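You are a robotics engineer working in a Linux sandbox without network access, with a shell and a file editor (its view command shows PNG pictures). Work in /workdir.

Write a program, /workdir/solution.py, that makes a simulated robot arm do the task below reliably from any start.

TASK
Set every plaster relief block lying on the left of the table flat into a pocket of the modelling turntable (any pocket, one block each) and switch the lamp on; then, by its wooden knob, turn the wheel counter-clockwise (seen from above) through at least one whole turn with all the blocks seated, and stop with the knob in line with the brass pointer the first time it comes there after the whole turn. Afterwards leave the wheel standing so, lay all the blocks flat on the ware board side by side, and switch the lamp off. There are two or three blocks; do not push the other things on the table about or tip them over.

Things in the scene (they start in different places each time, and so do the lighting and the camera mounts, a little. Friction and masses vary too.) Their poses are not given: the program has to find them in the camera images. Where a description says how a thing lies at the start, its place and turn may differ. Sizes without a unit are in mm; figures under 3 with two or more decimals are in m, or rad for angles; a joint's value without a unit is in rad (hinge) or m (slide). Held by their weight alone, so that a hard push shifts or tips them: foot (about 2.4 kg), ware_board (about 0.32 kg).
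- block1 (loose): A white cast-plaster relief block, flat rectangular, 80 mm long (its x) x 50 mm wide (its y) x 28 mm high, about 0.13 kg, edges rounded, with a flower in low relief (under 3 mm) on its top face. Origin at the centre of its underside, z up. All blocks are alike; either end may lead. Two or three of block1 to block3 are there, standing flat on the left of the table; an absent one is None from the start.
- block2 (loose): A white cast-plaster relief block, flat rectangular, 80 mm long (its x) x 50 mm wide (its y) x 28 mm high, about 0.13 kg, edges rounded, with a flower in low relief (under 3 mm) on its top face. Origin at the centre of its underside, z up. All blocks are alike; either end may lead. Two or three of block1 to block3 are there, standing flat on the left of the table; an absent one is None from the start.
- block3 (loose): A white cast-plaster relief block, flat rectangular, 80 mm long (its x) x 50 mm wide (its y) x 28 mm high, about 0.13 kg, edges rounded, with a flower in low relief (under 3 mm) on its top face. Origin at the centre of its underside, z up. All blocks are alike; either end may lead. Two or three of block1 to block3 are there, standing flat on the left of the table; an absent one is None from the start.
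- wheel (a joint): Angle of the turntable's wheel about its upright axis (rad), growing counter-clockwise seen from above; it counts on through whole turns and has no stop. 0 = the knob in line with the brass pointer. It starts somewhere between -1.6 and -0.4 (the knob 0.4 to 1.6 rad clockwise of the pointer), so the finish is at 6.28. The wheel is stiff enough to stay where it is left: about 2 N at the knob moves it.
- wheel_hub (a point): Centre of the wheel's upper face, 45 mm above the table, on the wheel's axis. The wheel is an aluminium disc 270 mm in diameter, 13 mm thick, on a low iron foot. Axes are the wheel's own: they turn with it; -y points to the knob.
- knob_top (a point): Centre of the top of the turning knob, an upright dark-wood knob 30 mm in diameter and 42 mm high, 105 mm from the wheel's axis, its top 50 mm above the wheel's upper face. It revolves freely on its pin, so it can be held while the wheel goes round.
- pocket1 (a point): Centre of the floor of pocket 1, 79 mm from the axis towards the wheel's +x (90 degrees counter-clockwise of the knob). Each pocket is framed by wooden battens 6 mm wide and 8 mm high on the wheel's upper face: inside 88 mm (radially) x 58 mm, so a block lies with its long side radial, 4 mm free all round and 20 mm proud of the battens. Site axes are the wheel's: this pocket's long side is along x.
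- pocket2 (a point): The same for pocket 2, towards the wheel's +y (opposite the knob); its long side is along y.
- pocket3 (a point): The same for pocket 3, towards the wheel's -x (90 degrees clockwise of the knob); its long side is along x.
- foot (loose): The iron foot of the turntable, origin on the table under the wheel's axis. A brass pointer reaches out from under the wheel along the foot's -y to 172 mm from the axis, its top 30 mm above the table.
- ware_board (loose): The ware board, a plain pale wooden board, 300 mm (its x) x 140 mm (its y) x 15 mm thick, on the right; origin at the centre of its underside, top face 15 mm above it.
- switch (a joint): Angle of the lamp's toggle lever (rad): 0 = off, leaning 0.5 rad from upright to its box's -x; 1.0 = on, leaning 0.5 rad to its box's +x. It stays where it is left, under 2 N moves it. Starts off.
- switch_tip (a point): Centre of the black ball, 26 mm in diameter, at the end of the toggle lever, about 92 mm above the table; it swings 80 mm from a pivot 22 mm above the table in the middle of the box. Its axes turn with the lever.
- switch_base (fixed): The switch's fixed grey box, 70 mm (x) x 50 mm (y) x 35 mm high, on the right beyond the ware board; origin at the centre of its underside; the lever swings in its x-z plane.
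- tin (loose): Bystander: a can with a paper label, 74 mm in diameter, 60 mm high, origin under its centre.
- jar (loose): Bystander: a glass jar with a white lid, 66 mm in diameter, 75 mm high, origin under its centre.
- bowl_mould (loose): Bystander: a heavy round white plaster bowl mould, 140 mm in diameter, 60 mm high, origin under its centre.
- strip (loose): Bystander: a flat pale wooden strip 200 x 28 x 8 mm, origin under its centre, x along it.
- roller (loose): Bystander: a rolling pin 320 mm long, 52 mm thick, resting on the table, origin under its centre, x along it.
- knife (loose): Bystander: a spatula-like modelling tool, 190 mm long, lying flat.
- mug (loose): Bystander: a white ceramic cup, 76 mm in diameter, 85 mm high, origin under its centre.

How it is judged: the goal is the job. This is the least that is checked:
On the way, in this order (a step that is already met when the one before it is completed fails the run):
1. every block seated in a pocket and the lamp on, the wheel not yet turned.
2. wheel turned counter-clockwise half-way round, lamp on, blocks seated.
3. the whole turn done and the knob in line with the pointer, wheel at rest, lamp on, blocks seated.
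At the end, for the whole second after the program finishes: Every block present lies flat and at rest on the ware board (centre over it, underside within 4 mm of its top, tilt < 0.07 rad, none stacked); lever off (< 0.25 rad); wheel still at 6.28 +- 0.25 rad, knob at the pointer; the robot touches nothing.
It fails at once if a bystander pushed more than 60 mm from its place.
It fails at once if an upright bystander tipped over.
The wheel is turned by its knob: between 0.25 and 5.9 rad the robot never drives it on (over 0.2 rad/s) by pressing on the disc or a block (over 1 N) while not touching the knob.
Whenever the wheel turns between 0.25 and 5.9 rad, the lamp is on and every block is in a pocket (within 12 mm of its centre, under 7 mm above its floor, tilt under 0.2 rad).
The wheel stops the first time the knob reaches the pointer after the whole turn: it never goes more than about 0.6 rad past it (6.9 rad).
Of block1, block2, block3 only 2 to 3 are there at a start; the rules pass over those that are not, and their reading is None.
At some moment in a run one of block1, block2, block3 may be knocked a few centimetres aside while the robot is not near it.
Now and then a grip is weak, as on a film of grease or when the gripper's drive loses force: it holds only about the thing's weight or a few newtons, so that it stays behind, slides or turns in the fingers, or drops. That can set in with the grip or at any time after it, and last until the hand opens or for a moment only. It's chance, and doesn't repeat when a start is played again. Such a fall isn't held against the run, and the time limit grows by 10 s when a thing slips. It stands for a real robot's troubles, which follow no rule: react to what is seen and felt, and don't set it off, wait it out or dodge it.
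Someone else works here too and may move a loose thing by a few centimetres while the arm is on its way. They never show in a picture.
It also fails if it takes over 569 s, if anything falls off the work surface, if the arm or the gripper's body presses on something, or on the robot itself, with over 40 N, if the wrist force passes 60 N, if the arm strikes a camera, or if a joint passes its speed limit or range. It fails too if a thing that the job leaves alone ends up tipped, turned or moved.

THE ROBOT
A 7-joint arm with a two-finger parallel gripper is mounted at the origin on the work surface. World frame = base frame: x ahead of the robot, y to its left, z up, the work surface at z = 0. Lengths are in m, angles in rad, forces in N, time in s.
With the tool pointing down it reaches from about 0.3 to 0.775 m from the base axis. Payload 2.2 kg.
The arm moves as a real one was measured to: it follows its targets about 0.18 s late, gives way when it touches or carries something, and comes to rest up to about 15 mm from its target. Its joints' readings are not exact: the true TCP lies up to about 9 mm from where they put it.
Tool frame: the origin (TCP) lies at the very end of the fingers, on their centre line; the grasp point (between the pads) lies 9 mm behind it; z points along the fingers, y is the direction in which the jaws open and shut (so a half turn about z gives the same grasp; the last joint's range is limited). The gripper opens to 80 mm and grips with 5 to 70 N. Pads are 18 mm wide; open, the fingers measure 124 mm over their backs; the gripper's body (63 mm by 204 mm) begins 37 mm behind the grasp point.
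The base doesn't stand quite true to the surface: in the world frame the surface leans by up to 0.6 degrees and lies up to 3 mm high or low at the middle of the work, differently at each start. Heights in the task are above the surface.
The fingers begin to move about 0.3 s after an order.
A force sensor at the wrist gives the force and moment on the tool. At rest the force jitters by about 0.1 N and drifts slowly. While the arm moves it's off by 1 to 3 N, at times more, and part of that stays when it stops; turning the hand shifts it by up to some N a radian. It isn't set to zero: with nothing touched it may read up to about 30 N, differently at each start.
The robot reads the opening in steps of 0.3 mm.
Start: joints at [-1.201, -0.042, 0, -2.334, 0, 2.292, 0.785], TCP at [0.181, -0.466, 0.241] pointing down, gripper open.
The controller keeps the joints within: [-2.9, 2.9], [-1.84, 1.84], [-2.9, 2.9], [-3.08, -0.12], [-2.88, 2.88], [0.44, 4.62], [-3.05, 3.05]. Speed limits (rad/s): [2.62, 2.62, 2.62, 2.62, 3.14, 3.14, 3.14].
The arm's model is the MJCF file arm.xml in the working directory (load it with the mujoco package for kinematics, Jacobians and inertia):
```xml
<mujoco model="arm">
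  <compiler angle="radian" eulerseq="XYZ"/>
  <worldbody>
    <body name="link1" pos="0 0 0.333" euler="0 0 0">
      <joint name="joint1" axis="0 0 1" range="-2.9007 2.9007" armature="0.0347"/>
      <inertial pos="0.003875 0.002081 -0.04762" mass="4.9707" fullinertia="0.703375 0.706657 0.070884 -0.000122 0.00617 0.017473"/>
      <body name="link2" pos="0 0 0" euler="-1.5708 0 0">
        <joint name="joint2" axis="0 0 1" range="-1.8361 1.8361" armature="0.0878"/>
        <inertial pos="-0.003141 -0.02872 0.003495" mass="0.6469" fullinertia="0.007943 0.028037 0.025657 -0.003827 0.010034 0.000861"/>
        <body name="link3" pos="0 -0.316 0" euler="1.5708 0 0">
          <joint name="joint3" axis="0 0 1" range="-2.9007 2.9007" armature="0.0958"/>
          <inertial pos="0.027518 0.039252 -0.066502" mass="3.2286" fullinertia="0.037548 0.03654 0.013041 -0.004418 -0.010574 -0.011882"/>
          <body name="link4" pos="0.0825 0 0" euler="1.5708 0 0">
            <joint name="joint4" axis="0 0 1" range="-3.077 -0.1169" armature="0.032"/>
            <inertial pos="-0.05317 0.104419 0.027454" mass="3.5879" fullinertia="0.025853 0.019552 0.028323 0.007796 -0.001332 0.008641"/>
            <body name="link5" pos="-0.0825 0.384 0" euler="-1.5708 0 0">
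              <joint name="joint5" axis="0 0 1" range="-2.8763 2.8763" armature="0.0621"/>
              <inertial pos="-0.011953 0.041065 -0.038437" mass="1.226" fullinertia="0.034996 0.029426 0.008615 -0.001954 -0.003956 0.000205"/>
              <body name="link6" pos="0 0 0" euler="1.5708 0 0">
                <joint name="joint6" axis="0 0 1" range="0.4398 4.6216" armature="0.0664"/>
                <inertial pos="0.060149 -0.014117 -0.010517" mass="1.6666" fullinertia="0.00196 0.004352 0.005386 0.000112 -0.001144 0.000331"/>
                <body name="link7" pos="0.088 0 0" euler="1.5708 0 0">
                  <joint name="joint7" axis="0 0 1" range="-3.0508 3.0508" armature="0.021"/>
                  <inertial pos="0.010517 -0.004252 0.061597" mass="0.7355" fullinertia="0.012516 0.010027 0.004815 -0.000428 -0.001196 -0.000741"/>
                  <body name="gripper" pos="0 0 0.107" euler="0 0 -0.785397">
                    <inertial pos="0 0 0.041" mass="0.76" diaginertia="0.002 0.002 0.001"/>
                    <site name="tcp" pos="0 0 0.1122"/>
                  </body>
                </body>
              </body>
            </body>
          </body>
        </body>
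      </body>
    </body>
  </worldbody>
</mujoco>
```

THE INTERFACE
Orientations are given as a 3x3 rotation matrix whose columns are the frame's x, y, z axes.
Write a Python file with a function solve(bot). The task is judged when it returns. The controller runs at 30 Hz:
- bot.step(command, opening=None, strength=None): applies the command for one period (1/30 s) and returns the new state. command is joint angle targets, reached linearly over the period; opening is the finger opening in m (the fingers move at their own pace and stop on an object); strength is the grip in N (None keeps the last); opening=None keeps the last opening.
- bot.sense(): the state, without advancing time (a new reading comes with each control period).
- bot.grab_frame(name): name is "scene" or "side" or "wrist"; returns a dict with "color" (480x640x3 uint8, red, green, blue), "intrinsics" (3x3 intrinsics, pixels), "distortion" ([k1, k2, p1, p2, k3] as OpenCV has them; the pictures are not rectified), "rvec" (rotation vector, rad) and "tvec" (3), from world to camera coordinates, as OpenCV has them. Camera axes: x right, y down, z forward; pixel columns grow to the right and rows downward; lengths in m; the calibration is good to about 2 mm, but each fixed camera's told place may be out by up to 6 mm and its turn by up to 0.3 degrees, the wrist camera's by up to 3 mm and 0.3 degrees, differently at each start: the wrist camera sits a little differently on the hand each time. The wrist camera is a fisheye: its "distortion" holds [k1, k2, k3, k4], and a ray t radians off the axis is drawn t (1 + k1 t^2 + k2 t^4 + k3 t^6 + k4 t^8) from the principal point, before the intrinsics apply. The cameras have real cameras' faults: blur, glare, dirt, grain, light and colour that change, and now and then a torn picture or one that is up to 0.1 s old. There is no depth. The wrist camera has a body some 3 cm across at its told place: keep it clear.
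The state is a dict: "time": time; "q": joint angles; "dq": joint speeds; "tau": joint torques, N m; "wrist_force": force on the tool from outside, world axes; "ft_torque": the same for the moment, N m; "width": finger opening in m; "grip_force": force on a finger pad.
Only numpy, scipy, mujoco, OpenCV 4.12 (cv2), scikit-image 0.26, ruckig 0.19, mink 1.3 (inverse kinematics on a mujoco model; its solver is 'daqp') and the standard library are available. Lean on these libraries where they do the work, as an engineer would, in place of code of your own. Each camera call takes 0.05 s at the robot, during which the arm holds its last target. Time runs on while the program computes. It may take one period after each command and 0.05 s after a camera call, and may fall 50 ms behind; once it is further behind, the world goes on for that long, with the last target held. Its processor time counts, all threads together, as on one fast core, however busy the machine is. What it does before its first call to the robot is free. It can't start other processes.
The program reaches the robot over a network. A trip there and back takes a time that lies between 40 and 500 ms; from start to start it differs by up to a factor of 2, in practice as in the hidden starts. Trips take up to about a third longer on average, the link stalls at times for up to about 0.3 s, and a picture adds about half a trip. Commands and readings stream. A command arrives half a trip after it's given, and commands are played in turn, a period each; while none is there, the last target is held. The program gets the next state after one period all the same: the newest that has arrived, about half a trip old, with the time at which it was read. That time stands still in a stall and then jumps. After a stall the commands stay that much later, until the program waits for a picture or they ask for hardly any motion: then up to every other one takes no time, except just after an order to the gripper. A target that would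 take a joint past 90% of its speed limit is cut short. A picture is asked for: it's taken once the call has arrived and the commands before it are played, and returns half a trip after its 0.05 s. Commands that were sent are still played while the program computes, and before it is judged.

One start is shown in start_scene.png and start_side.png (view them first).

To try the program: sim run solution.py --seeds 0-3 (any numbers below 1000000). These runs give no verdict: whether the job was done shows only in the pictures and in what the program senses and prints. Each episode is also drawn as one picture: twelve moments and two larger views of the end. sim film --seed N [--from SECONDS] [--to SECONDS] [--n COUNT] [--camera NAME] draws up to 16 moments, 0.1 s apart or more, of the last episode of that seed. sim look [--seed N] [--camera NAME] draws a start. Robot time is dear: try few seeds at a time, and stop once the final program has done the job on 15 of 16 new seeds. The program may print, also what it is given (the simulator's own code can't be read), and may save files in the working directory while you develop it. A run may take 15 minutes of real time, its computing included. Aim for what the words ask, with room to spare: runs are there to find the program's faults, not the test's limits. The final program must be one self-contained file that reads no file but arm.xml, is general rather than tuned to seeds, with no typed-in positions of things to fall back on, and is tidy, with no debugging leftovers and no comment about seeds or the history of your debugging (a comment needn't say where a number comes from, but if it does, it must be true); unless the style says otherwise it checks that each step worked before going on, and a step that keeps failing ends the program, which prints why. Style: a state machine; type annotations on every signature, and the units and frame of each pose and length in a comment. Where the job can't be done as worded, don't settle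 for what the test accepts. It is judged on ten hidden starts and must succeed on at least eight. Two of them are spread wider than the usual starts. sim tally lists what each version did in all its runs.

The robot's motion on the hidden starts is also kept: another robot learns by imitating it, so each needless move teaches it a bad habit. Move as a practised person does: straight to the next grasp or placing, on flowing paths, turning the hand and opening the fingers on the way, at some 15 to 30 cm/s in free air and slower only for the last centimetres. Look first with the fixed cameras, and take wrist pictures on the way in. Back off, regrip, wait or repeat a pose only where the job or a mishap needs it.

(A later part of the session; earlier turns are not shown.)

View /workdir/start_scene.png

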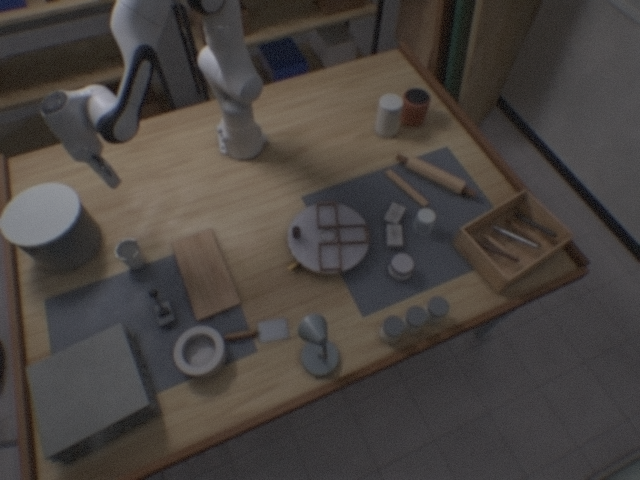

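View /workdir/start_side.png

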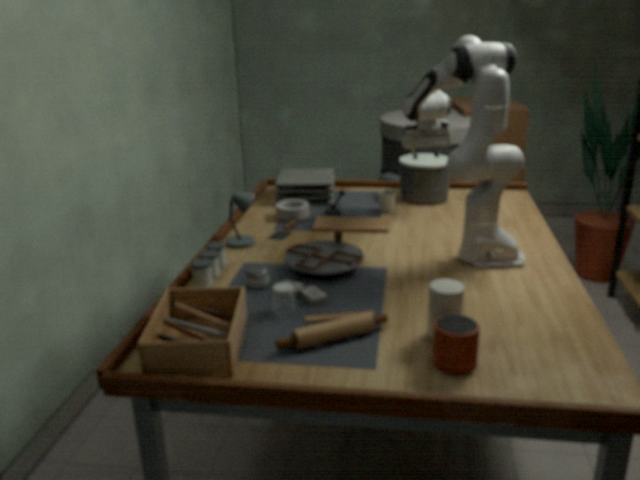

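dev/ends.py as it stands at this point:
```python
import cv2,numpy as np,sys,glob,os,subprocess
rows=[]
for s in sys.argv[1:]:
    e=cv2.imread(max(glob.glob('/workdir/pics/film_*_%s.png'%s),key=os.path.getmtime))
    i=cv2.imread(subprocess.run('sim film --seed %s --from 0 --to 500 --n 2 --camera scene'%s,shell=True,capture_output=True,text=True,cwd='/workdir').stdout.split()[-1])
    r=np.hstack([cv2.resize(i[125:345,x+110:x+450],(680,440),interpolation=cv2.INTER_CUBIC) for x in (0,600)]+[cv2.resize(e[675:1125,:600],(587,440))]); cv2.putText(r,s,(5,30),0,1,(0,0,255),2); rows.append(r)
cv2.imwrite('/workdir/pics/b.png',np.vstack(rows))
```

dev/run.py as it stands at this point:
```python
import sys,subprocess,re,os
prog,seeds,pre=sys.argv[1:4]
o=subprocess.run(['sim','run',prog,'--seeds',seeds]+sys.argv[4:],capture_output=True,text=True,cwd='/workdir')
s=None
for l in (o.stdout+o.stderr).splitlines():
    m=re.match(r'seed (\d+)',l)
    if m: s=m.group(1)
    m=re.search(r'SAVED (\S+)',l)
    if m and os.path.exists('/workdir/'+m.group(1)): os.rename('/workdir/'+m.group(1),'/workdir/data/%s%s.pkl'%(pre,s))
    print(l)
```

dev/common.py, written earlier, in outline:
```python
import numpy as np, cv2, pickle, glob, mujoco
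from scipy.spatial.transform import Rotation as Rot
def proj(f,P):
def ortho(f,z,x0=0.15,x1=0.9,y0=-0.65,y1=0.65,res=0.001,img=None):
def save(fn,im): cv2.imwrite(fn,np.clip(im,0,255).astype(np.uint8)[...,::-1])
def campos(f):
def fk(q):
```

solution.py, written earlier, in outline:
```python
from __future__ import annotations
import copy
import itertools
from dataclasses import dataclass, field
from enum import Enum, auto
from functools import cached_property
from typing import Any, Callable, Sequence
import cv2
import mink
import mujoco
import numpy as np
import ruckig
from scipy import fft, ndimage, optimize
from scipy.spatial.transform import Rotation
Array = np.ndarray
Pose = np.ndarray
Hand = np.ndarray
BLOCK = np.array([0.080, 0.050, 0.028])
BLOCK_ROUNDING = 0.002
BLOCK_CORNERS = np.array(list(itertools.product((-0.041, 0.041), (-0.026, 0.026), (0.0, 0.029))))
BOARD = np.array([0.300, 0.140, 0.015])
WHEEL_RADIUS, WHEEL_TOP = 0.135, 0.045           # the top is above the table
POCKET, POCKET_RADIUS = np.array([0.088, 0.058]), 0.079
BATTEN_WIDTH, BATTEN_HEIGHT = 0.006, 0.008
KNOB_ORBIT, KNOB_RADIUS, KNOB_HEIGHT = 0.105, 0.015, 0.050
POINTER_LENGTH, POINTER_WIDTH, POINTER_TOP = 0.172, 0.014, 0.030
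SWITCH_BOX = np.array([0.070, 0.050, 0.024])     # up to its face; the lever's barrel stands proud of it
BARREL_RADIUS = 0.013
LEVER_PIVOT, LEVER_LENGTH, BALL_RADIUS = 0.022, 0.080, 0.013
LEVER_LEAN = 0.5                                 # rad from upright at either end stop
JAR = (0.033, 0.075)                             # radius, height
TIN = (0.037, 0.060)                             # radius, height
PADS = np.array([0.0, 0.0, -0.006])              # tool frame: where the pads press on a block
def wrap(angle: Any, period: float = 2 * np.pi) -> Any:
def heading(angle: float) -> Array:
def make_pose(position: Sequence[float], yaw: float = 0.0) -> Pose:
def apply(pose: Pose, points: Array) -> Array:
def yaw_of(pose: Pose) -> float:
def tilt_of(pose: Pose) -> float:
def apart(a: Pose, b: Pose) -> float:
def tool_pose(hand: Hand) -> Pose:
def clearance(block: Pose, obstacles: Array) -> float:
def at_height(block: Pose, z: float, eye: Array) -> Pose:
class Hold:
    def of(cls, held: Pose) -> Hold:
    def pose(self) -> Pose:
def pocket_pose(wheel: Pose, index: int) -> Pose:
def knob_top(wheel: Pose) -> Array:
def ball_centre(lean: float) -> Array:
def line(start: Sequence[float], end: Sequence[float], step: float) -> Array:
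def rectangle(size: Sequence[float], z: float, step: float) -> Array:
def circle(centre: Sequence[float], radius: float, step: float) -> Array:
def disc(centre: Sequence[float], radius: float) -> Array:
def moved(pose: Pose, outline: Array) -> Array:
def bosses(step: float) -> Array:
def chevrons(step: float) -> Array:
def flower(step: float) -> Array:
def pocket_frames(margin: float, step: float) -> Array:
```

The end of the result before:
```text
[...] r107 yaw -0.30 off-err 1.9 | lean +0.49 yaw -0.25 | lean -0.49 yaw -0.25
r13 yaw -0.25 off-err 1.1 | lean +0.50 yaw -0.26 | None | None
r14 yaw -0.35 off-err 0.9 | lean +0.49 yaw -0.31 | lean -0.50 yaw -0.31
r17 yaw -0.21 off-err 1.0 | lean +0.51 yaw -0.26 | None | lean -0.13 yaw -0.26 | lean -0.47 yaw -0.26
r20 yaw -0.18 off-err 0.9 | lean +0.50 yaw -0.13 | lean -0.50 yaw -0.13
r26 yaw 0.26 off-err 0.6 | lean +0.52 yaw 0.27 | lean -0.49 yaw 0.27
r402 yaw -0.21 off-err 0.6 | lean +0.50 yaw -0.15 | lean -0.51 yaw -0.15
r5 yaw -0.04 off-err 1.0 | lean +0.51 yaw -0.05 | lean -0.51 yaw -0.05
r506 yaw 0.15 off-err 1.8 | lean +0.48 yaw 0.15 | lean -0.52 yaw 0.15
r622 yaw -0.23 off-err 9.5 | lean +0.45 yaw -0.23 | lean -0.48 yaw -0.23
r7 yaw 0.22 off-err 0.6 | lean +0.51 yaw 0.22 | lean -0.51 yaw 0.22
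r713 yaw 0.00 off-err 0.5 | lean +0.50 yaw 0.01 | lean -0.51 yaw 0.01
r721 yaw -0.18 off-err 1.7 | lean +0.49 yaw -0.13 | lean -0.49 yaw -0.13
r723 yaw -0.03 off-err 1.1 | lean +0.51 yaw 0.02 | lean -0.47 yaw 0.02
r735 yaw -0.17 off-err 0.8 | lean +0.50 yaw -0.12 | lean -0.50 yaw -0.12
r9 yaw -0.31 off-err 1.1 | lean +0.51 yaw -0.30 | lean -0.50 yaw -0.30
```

```bash
cd /workdir; md5sum solution.py; sim run solution.py --seeds 740-743 | grep -v drawn; python dev/ends.py 740 741 742 743
```

View /workdir/pics/b.png

```text
2516c47e4150e991ab6bafea15246e50  solution.py
seed 740: ran (80.88 s, 2.73 s of it while the program computed)
  peaks (forces smoothed over 0.04 s; joint_speed as a share of its limit): {'wrist_N': 11.21, 'joint_speed': 0.51}; upsets: ['block2 knocked at 20.0 s']
  printed:
    48.3 s, TURN: the knob was not seen in line with the pointer
    Job done after 79.3 s.
seed 741: ran (82.68 s, 1.56 s of it while the program computed)
  peaks (forces smoothed over 0.04 s; joint_speed as a share of its limit): {'wrist_N': 12.16, 'joint_speed': 0.4}
  printed:
    Job done after 81.0 s.
seed 742: ran (19.2 s, 2.22 s of it while the program computed)
  peaks (forces smoothed over 0.04 s; joint_speed as a share of its limit): {'wrist_N': 0.09, 'joint_speed': 0.0}
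  printed:
    2.4 s, SURVEY: the wheel or the ware board was not found
    5.2 s, SURVEY: the wheel or the ware board was not found
    8.2 s, SURVEY: the wheel or the ware board was not found
    11.2 s, SURVEY: the wheel or the ware board was not found
    14.2 s, SURVEY: the wheel or the ware board was not found
    17.2 s, SURVEY: the wheel or the ware board was not found
    Giving up: SURVEY keeps failing (the wheel or the ware board was not found).
seed 743: ran (89.54 s, 2.08 s of it while the program computed)
  peaks (forces smoothed over 0.04 s; joint_speed as a share of its limit): {'wrist_N': 11.24, 'joint_speed': 0.55}; upsets: ['block2 knocked at 35.9 s']
  printed:
    11.8 s, SEAT: the block slipped out of the fingers
    Job done after 87.9 s.
4 run
Traceback (most recent call last):
  File "/workdir/dev/ends.py", line 4, in <module>
    e=cv2.imread(max(glob.glob('/workdir/pics/film_*_%s.png'%s),key=os.path.getmtime))
                 ~~~^^^^^^^^^^^^^^^^^^^^^^^^^^^^^^^^^^^^^^^^^^^^^^^^^^^^^^^^^^^^^^^^^
ValueError: max() iterable argument is empty
```

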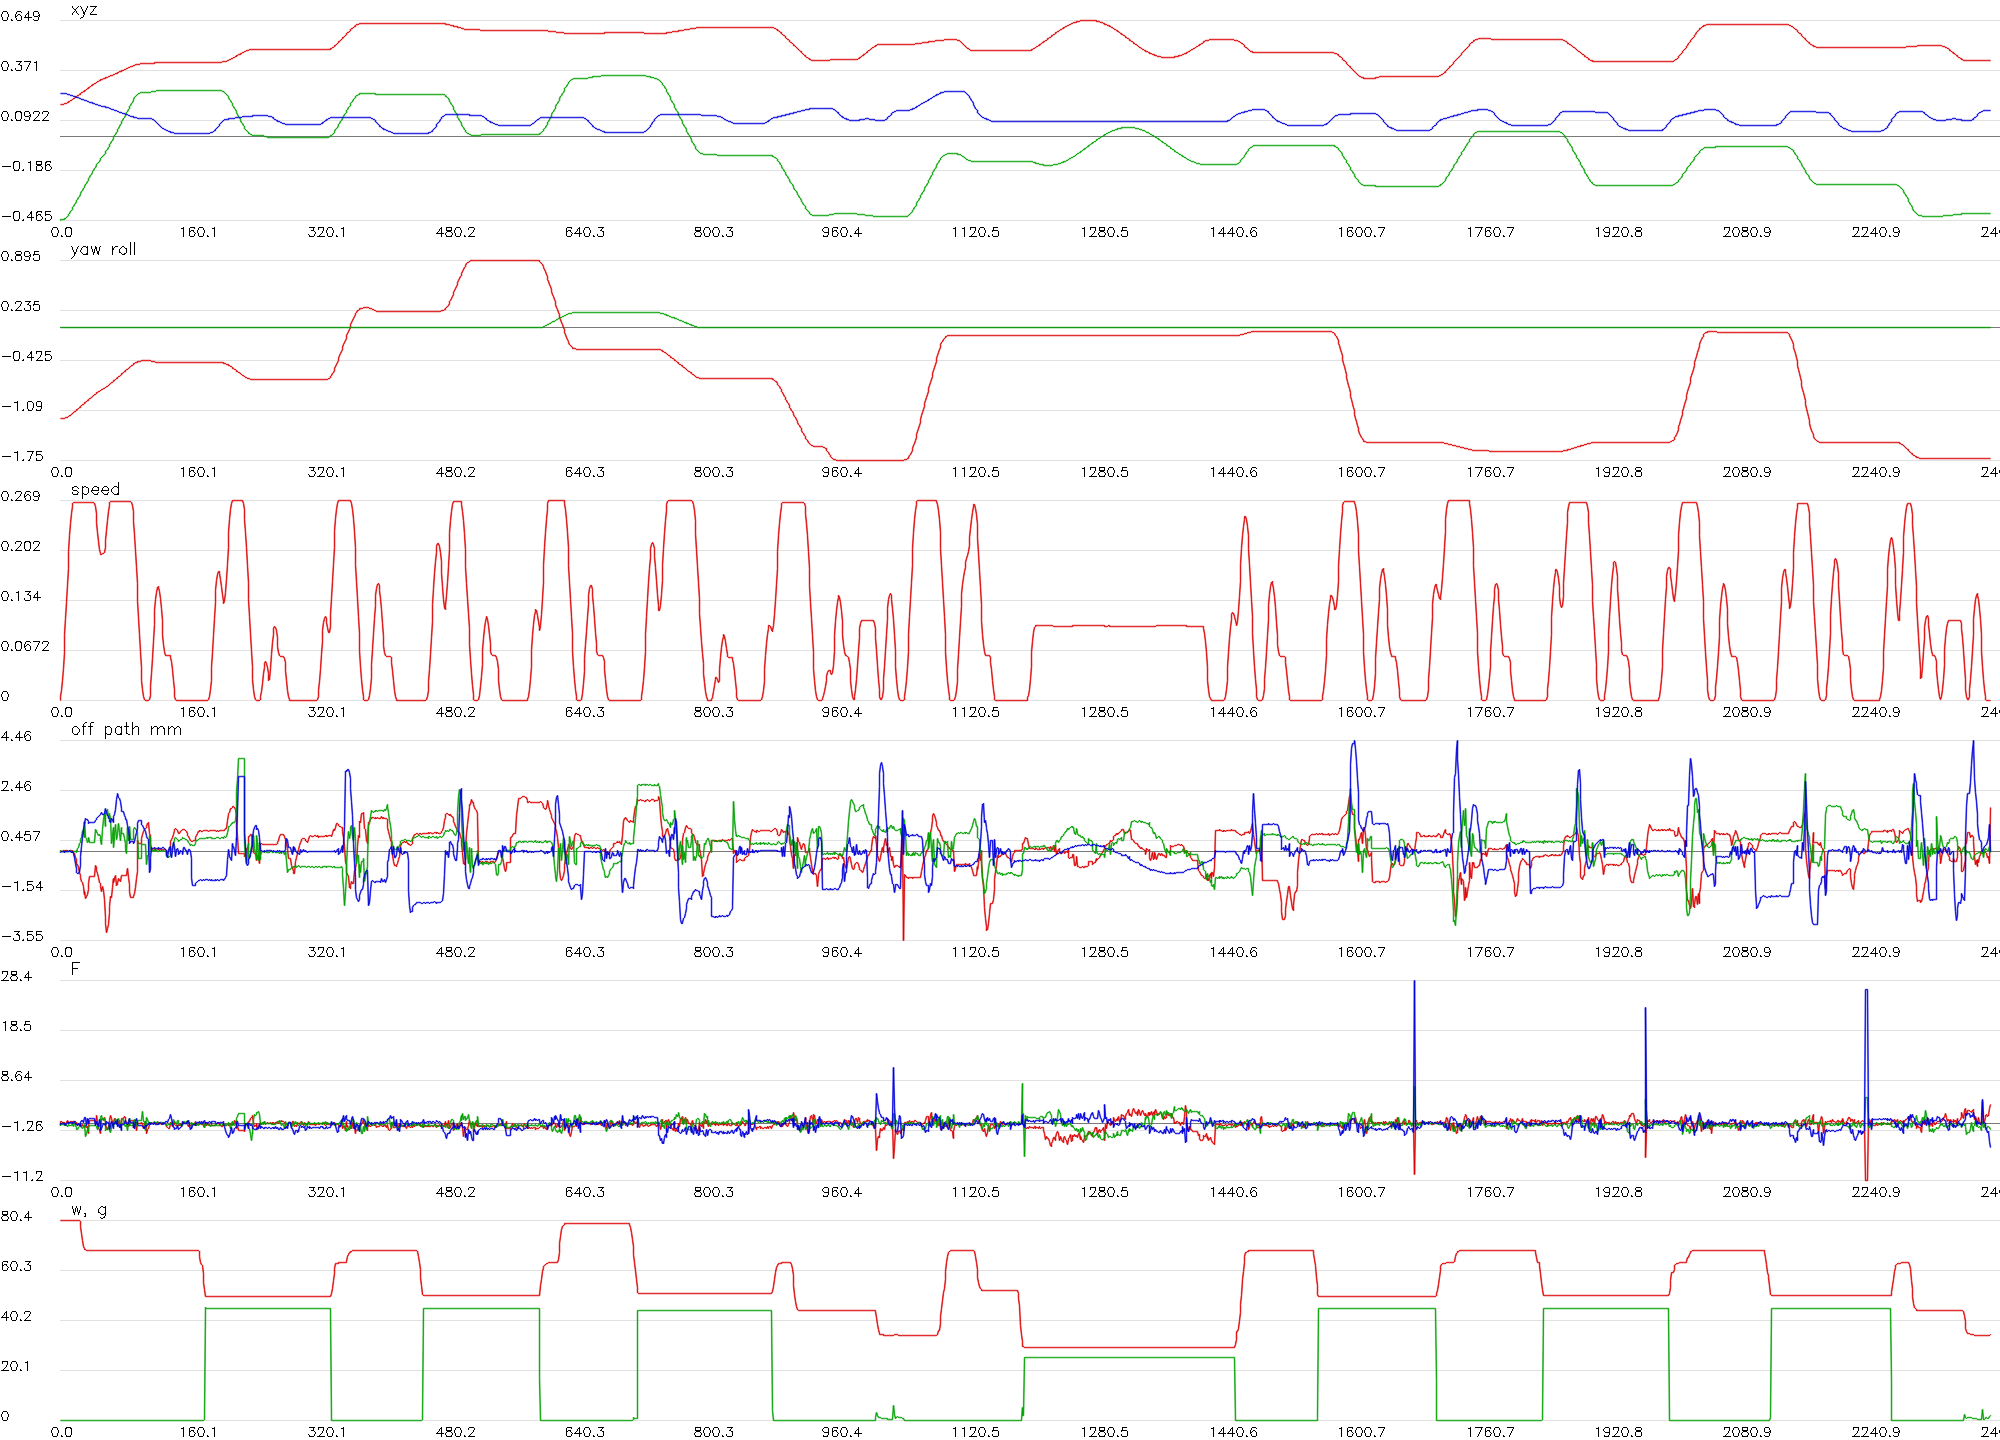

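```bash
cd /workdir; python dev/ends.py 740 741 743; cd dev; python run.py dev/probe0.py 742 s | grep -v 'drawn\|SAVED'; python t3.py 742; python t3.py $(ls ../data | grep '^s.*pkl' | tr -dc '0-9\n'); python - <<'E'
from common import *
import sys; sys.path.insert(0,'/workdir'); from solution import *
o=pickle.load(open('../data/s742.pkl','rb')); f=o['f']; v=View(f[0],1.0); sd=View(f[1],1.0)
ws,w=survey_wheel(v,half_table(0,0.004)); bs,b=survey_board([v,sd],half_table(-1,.004)); print(ws,w[:3,3],bs,b[:3,3],yaw_of(b))
ims=[]
for vv,ff in ((v,f[0]),(sd,f[1])):
    im=ff['color'].copy()
    for p,oo in ((w,pocket_frames(.003,.01)),(b,rectangle(BOARD,.015,.01))):
        for u in vv.project(apply(p,oo[:,:3])): cv2.circle(im,tuple(np.round(u).astype(int)),0,(255,0,0))
    ims.append(cv2.resize(im,None,fx=1.5,fy=1.5))
save('../pics/a.png',np.hstack(ims))
E
```

View /workdir/pics/a.png

View /workdir/pics/b.png

```text
seed 742: ran (3.99 s)
  peaks (forces smoothed over 0.04 s; joint_speed as a share of its limit): {'wrist_N': 0.09, 'joint_speed': 0.0}
  printed:
1 run
742 0.32 0.73 2 | 0 0.70 0.71 3 | 1 0.72 0.84 3 | 10 0.70 0.89 3 | 11 0.62 0.73 3 | 12 0.67 0.72 2 | 13 0.65 0.86 3 | 14 0.46 0.91 3 | 15 0.58 0.76 3 | 16 0.66 0.78 3 | 17 0.69 0.86 3 | 18 0.68 0.89 3 | 19 0.65 0.76 2 | 2 0.65 0.85 3 | 20 0.55 0.69 3 | 21 0.56 0.58 3 | 22 0.68 1.00 2 | 23 0.62 0.85 3 | 24 0.70 0.80 2 | 25 0.51 1.01 2 | 26 0.72 0.78 2 | 27 0.54 0.79 2 | 3 0.65 0.84 3 | 4 0.69 0.74 3 | 5 0.70 0.73 3 | 502 0.55 0.75 2 | 6 0.72 0.84 2 | 600 0.54 0.63 2 | 601 0.72 0.70 3 | 602 0.69 0.73 2 | 603 0.76 0.98 3 | 604 0.59 0.60 3 | 605 0.64 0.62 2 | 606 0.62 0.73 3 | 607 0.72 0.77 3 | 608 0.57 0.69 3 | 609 0.71 0.85 3 | 610 0.60 0.90 2 | 611 0.69 0.82 3 | 612 0.72 0.78 3 | 613 0.63 0.83 2 | 614 0.59 0.69 3 | 615 0.50 0.85 3 | 616 0.62 1.03 2 | 617 0.61 0.66 3 | 618 0.63 0.87 2 | 619 0.68 0.93 3 | 620 0.70 0.82 2 | 621 0.58 0.76 2 | 622 0.65 0.97 2 | 623 0.55 0.65 2 | 624 0.73 0.72 3 | 625 0.67 0.71 3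 | 626 0.59 0.89 3 | 627 0.69 0.77 3 | 628 0.59 0.65 3 | 629 0.63 0.81 2 | 630 0.62 0.72 3 | 7 0.60 0.83 2 | 700 0.59 0.86 2 | 742 0.32 0.73 2 | 8 0.66 0.77 3 | 9 0.69 0.79 3 | 0.24748970568180084 [0.564 0.032 0.045] 0.6340032815933228 [ 0.34  -0.258  0.   ] -0.05999999999999939
```

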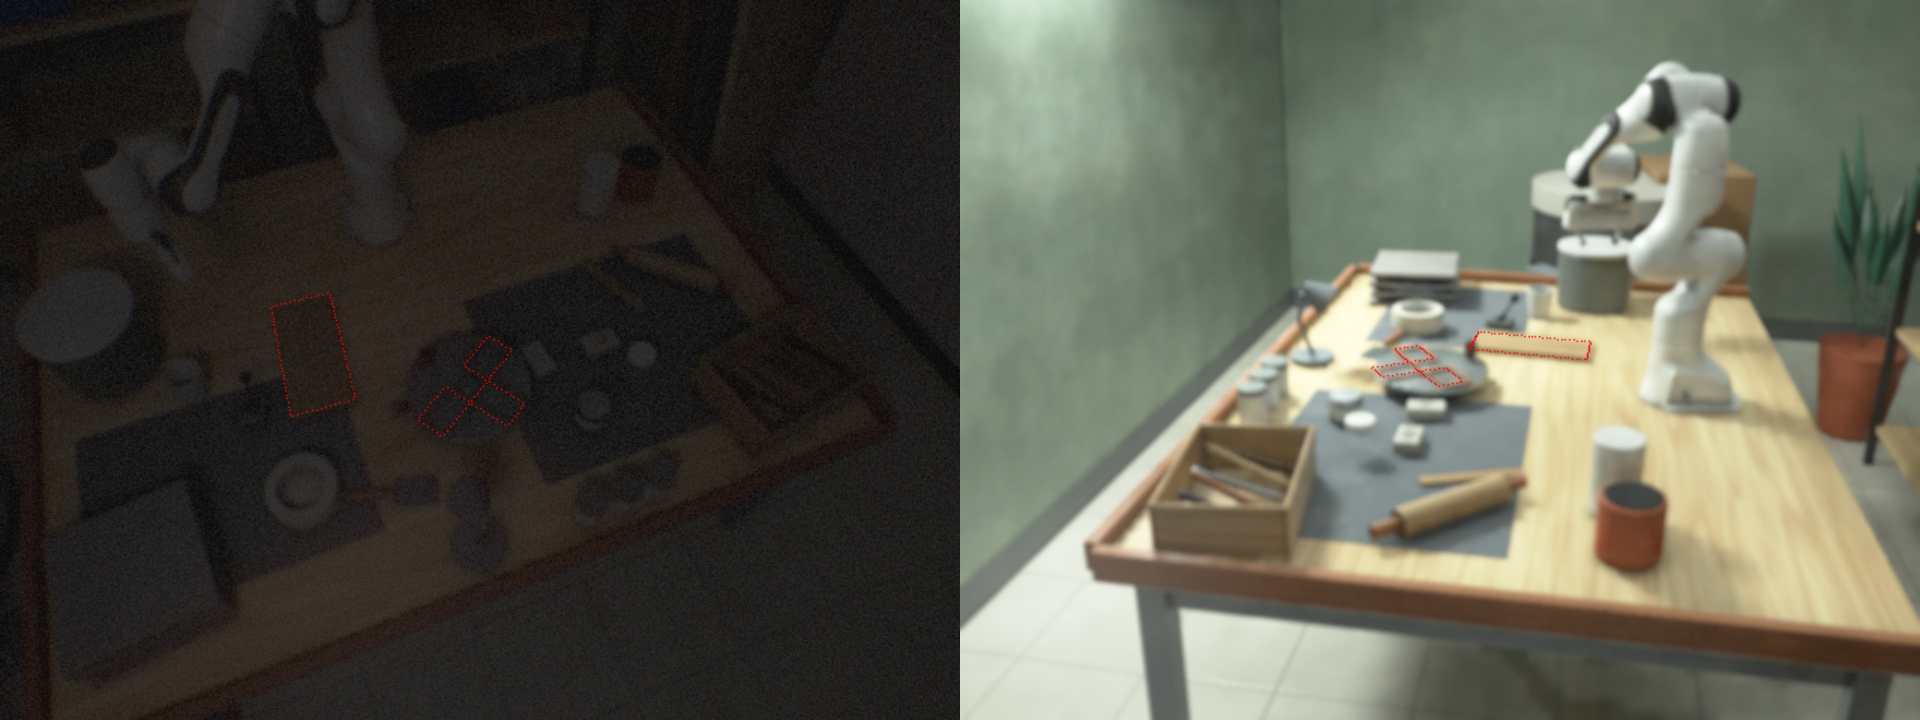

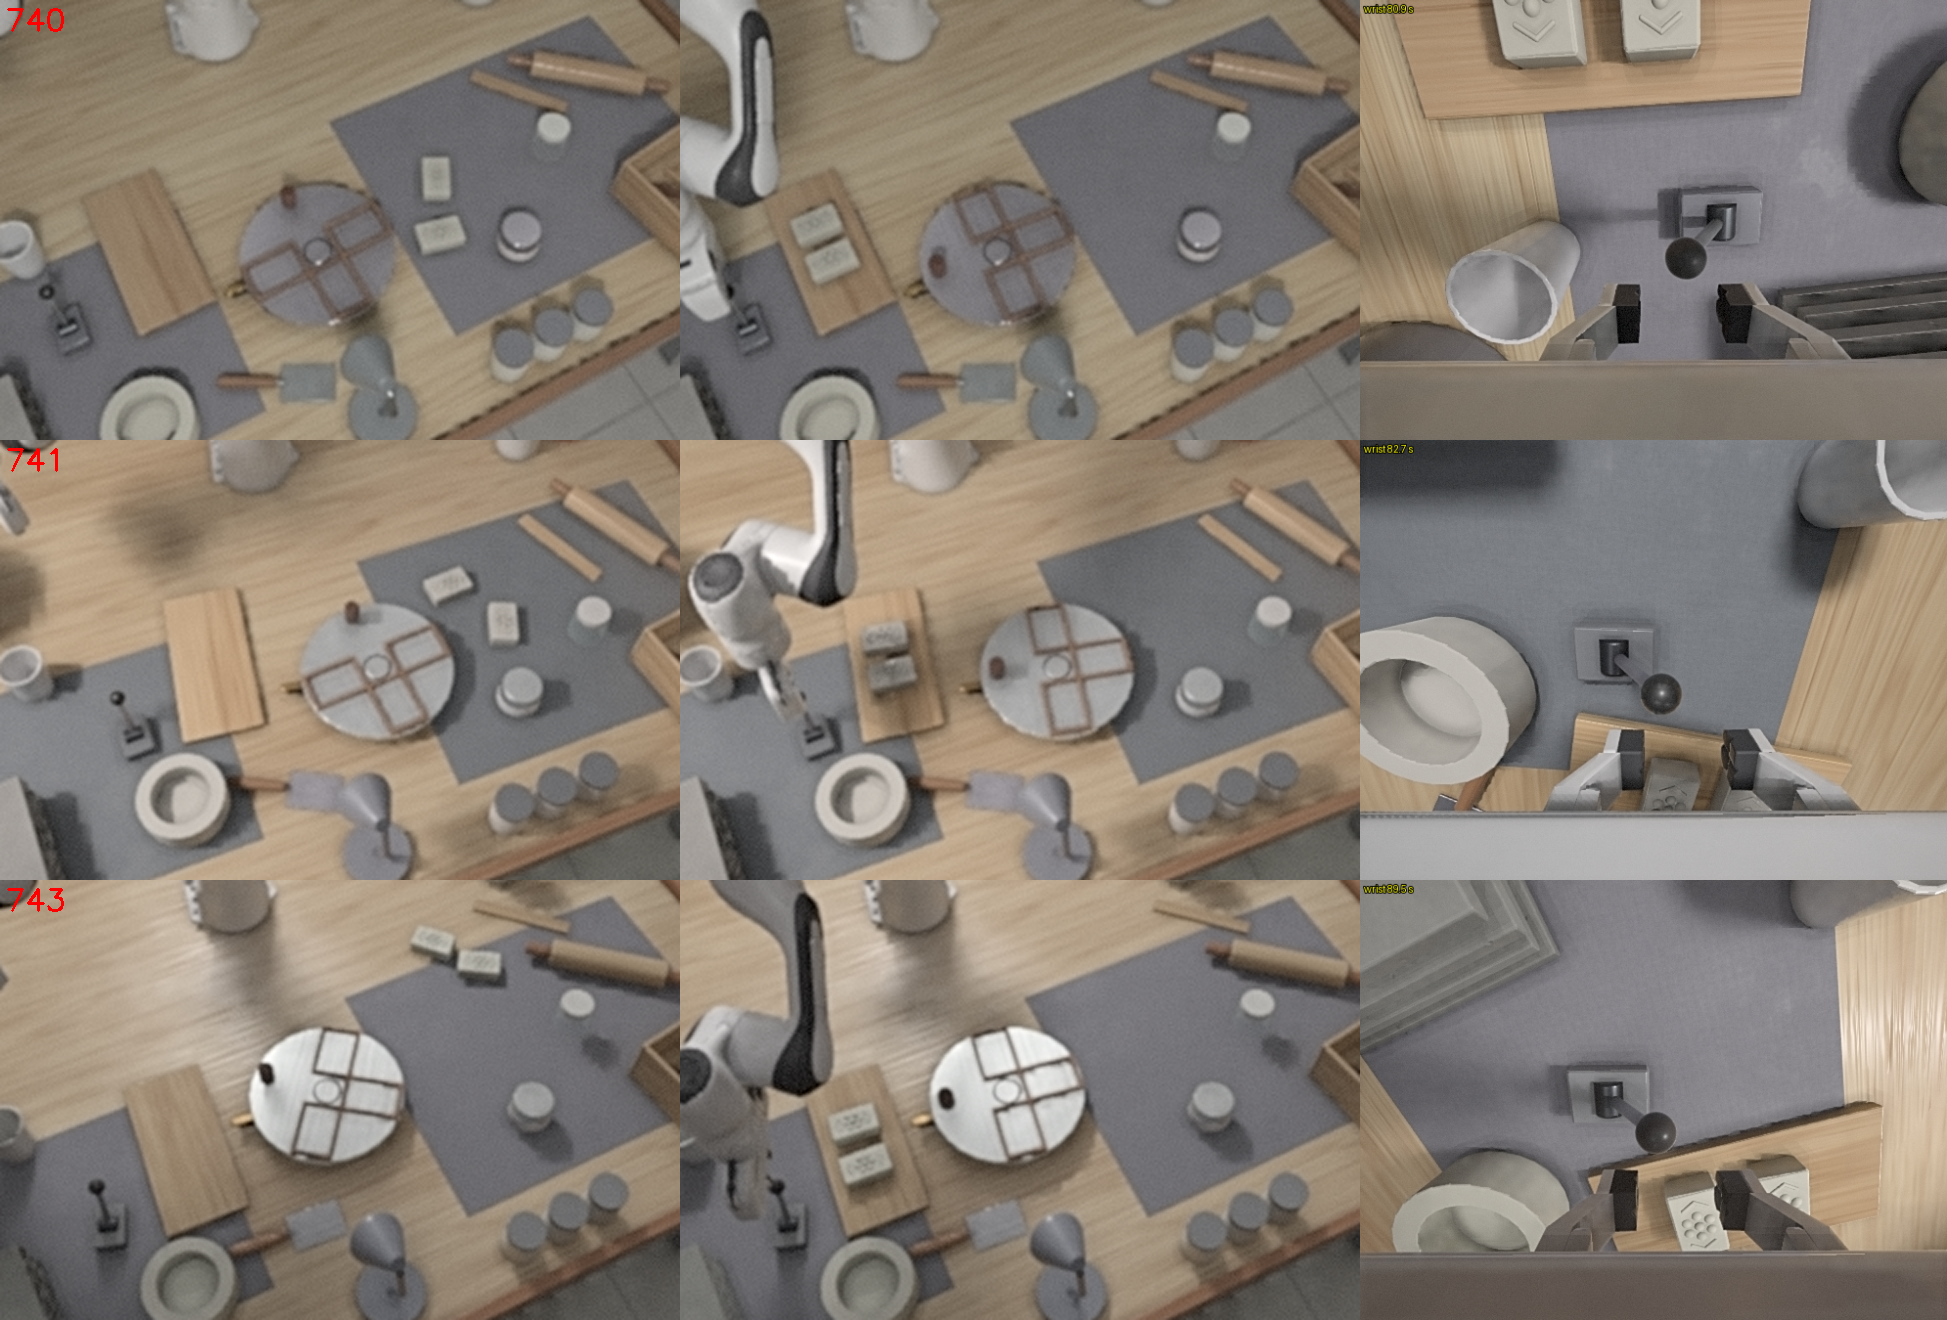

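```bash
cd /workdir/dev; cat > t27.py <<'E'
from common import *
def grain(c):
    c=c.astype(np.float32); return np.median(np.abs(cv2.GaussianBlur(c,(0,0),0.8)-cv2.GaussianBlur(c,(0,0),1.3)))/c.mean()
A=[]
for fn in sorted(glob.glob('../data/s*.pkl')):
    f=pickle.load(open(fn,'rb'))['f']; d=(f[0]['color'].astype(float)-f[2]['color'])
    A.append((1e3*grain(f[0]['color']),fn[9:-4],f[0]['color'].mean(),d.std()/1.41,1e3*grain(f[1]['color']),f[1]['color'].mean()))
for a in sorted(A)[::-1][:14]+sorted(A)[:2]: print('scene g %.1f %s mean %.0f noise %.1f | side g %.1f mean %.0f'%a)
print('side',np.round(sorted([a[4] for a in A])[::-1][:10],1))
for fn in sorted(glob.glob('../data/r*.pkl')):
    F=[f for f in pickle.load(open(fn,'rb'))['f'] if f['name']=='wrist']; g=[1e3*grain(f['color']) for f in F]; print(fn[9:-4],'%.1f-%.1f mean %.0f'%(min(g),max(g),np.mean([f['color'].mean() for f in F])),end=' | ')
E
python t27.py; cat > probe2.py <<'E'
import pickle, time
def solve(bot):
    out={'f':[dict(bot.grab_frame(n),name=n) for n in ['scene','side']+['scene']*9]}
    fn='data/tmp_%d.pkl'%time.time_ns(); print('SAVED',fn); pickle.dump(out,open(fn,'wb'))
E
python run.py dev/probe2.py 742 m | grep -v 'drawn\|SAVED'
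```

```text
scene g 25.2 628 mean 27 noise 5.3 | side g 1.8 mean 65
scene g 24.5 606 mean 27 noise 5.2 | side g 2.3 mean 58
scene g 24.4 600 mean 27 noise 5.3 | side g 1.5 mean 105
scene g 23.7 623 mean 28 noise 5.2 | side g 2.2 mean 69
scene g 23.4 20 mean 28 noise 5.3 | side g 2.0 mean 67
scene g 23.4 615 mean 29 noise 5.3 | side g 1.8 mean 125
scene g 22.9 614 mean 28 noise 5.1 | side g 1.9 mean 76
scene g 22.5 7 mean 29 noise 5.2 | side g 1.7 mean 118
scene g 22.2 742 mean 29 noise 5.2 | side g 1.7 mean 132
scene g 21.0 21 mean 30 noise 5.1 | side g 7.2 mean 77
scene g 20.3 25 mean 31 noise 5.1 | side g 2.2 mean 72
scene g 18.1 625 mean 33 noise 5.0 | side g 2.4 mean 53
scene g 17.8 617 mean 33 noise 4.7 | side g 2.6 mean 52
scene g 17.1 18 mean 35 noise 4.8 | side g 1.5 mean 145
scene g 5.9 608 mean 71 noise 14.2 | side g 2.1 mean 65
scene g 6.4 8 mean 75 noise 2.9 | side g 2.3 mean 74
side [8.4 7.2 6.6 6.1 6.1 4.8 3.6 3.4 3.1 2.9]
seed 742: ran (10.82 s)
  peaks (forces smoothed over 0.04 s; joint_speed as a share of its limit): {'wrist_N': 0.09, 'joint_speed': 0.0}
  printed:
1 run
Traceback (most recent call last):
  File "/workdir/dev/t27.py", line 11, in <module>
    F=[f for f in pickle.load(open(fn,'rb'))['f'] if f['name']=='wrist']; g=[1e3*grain(f['color']) for f in F]; print(fn[9:-4],'%.1f-%.1f mean %.0f'%(min(g),max(g),np.mean([f['color'].mean() for f in F])),end=' | ')
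                  ~~~~~~~~~~~^^^^^^^^^^^^^^^
ModuleNotFoundError: No module named 'solution'
```

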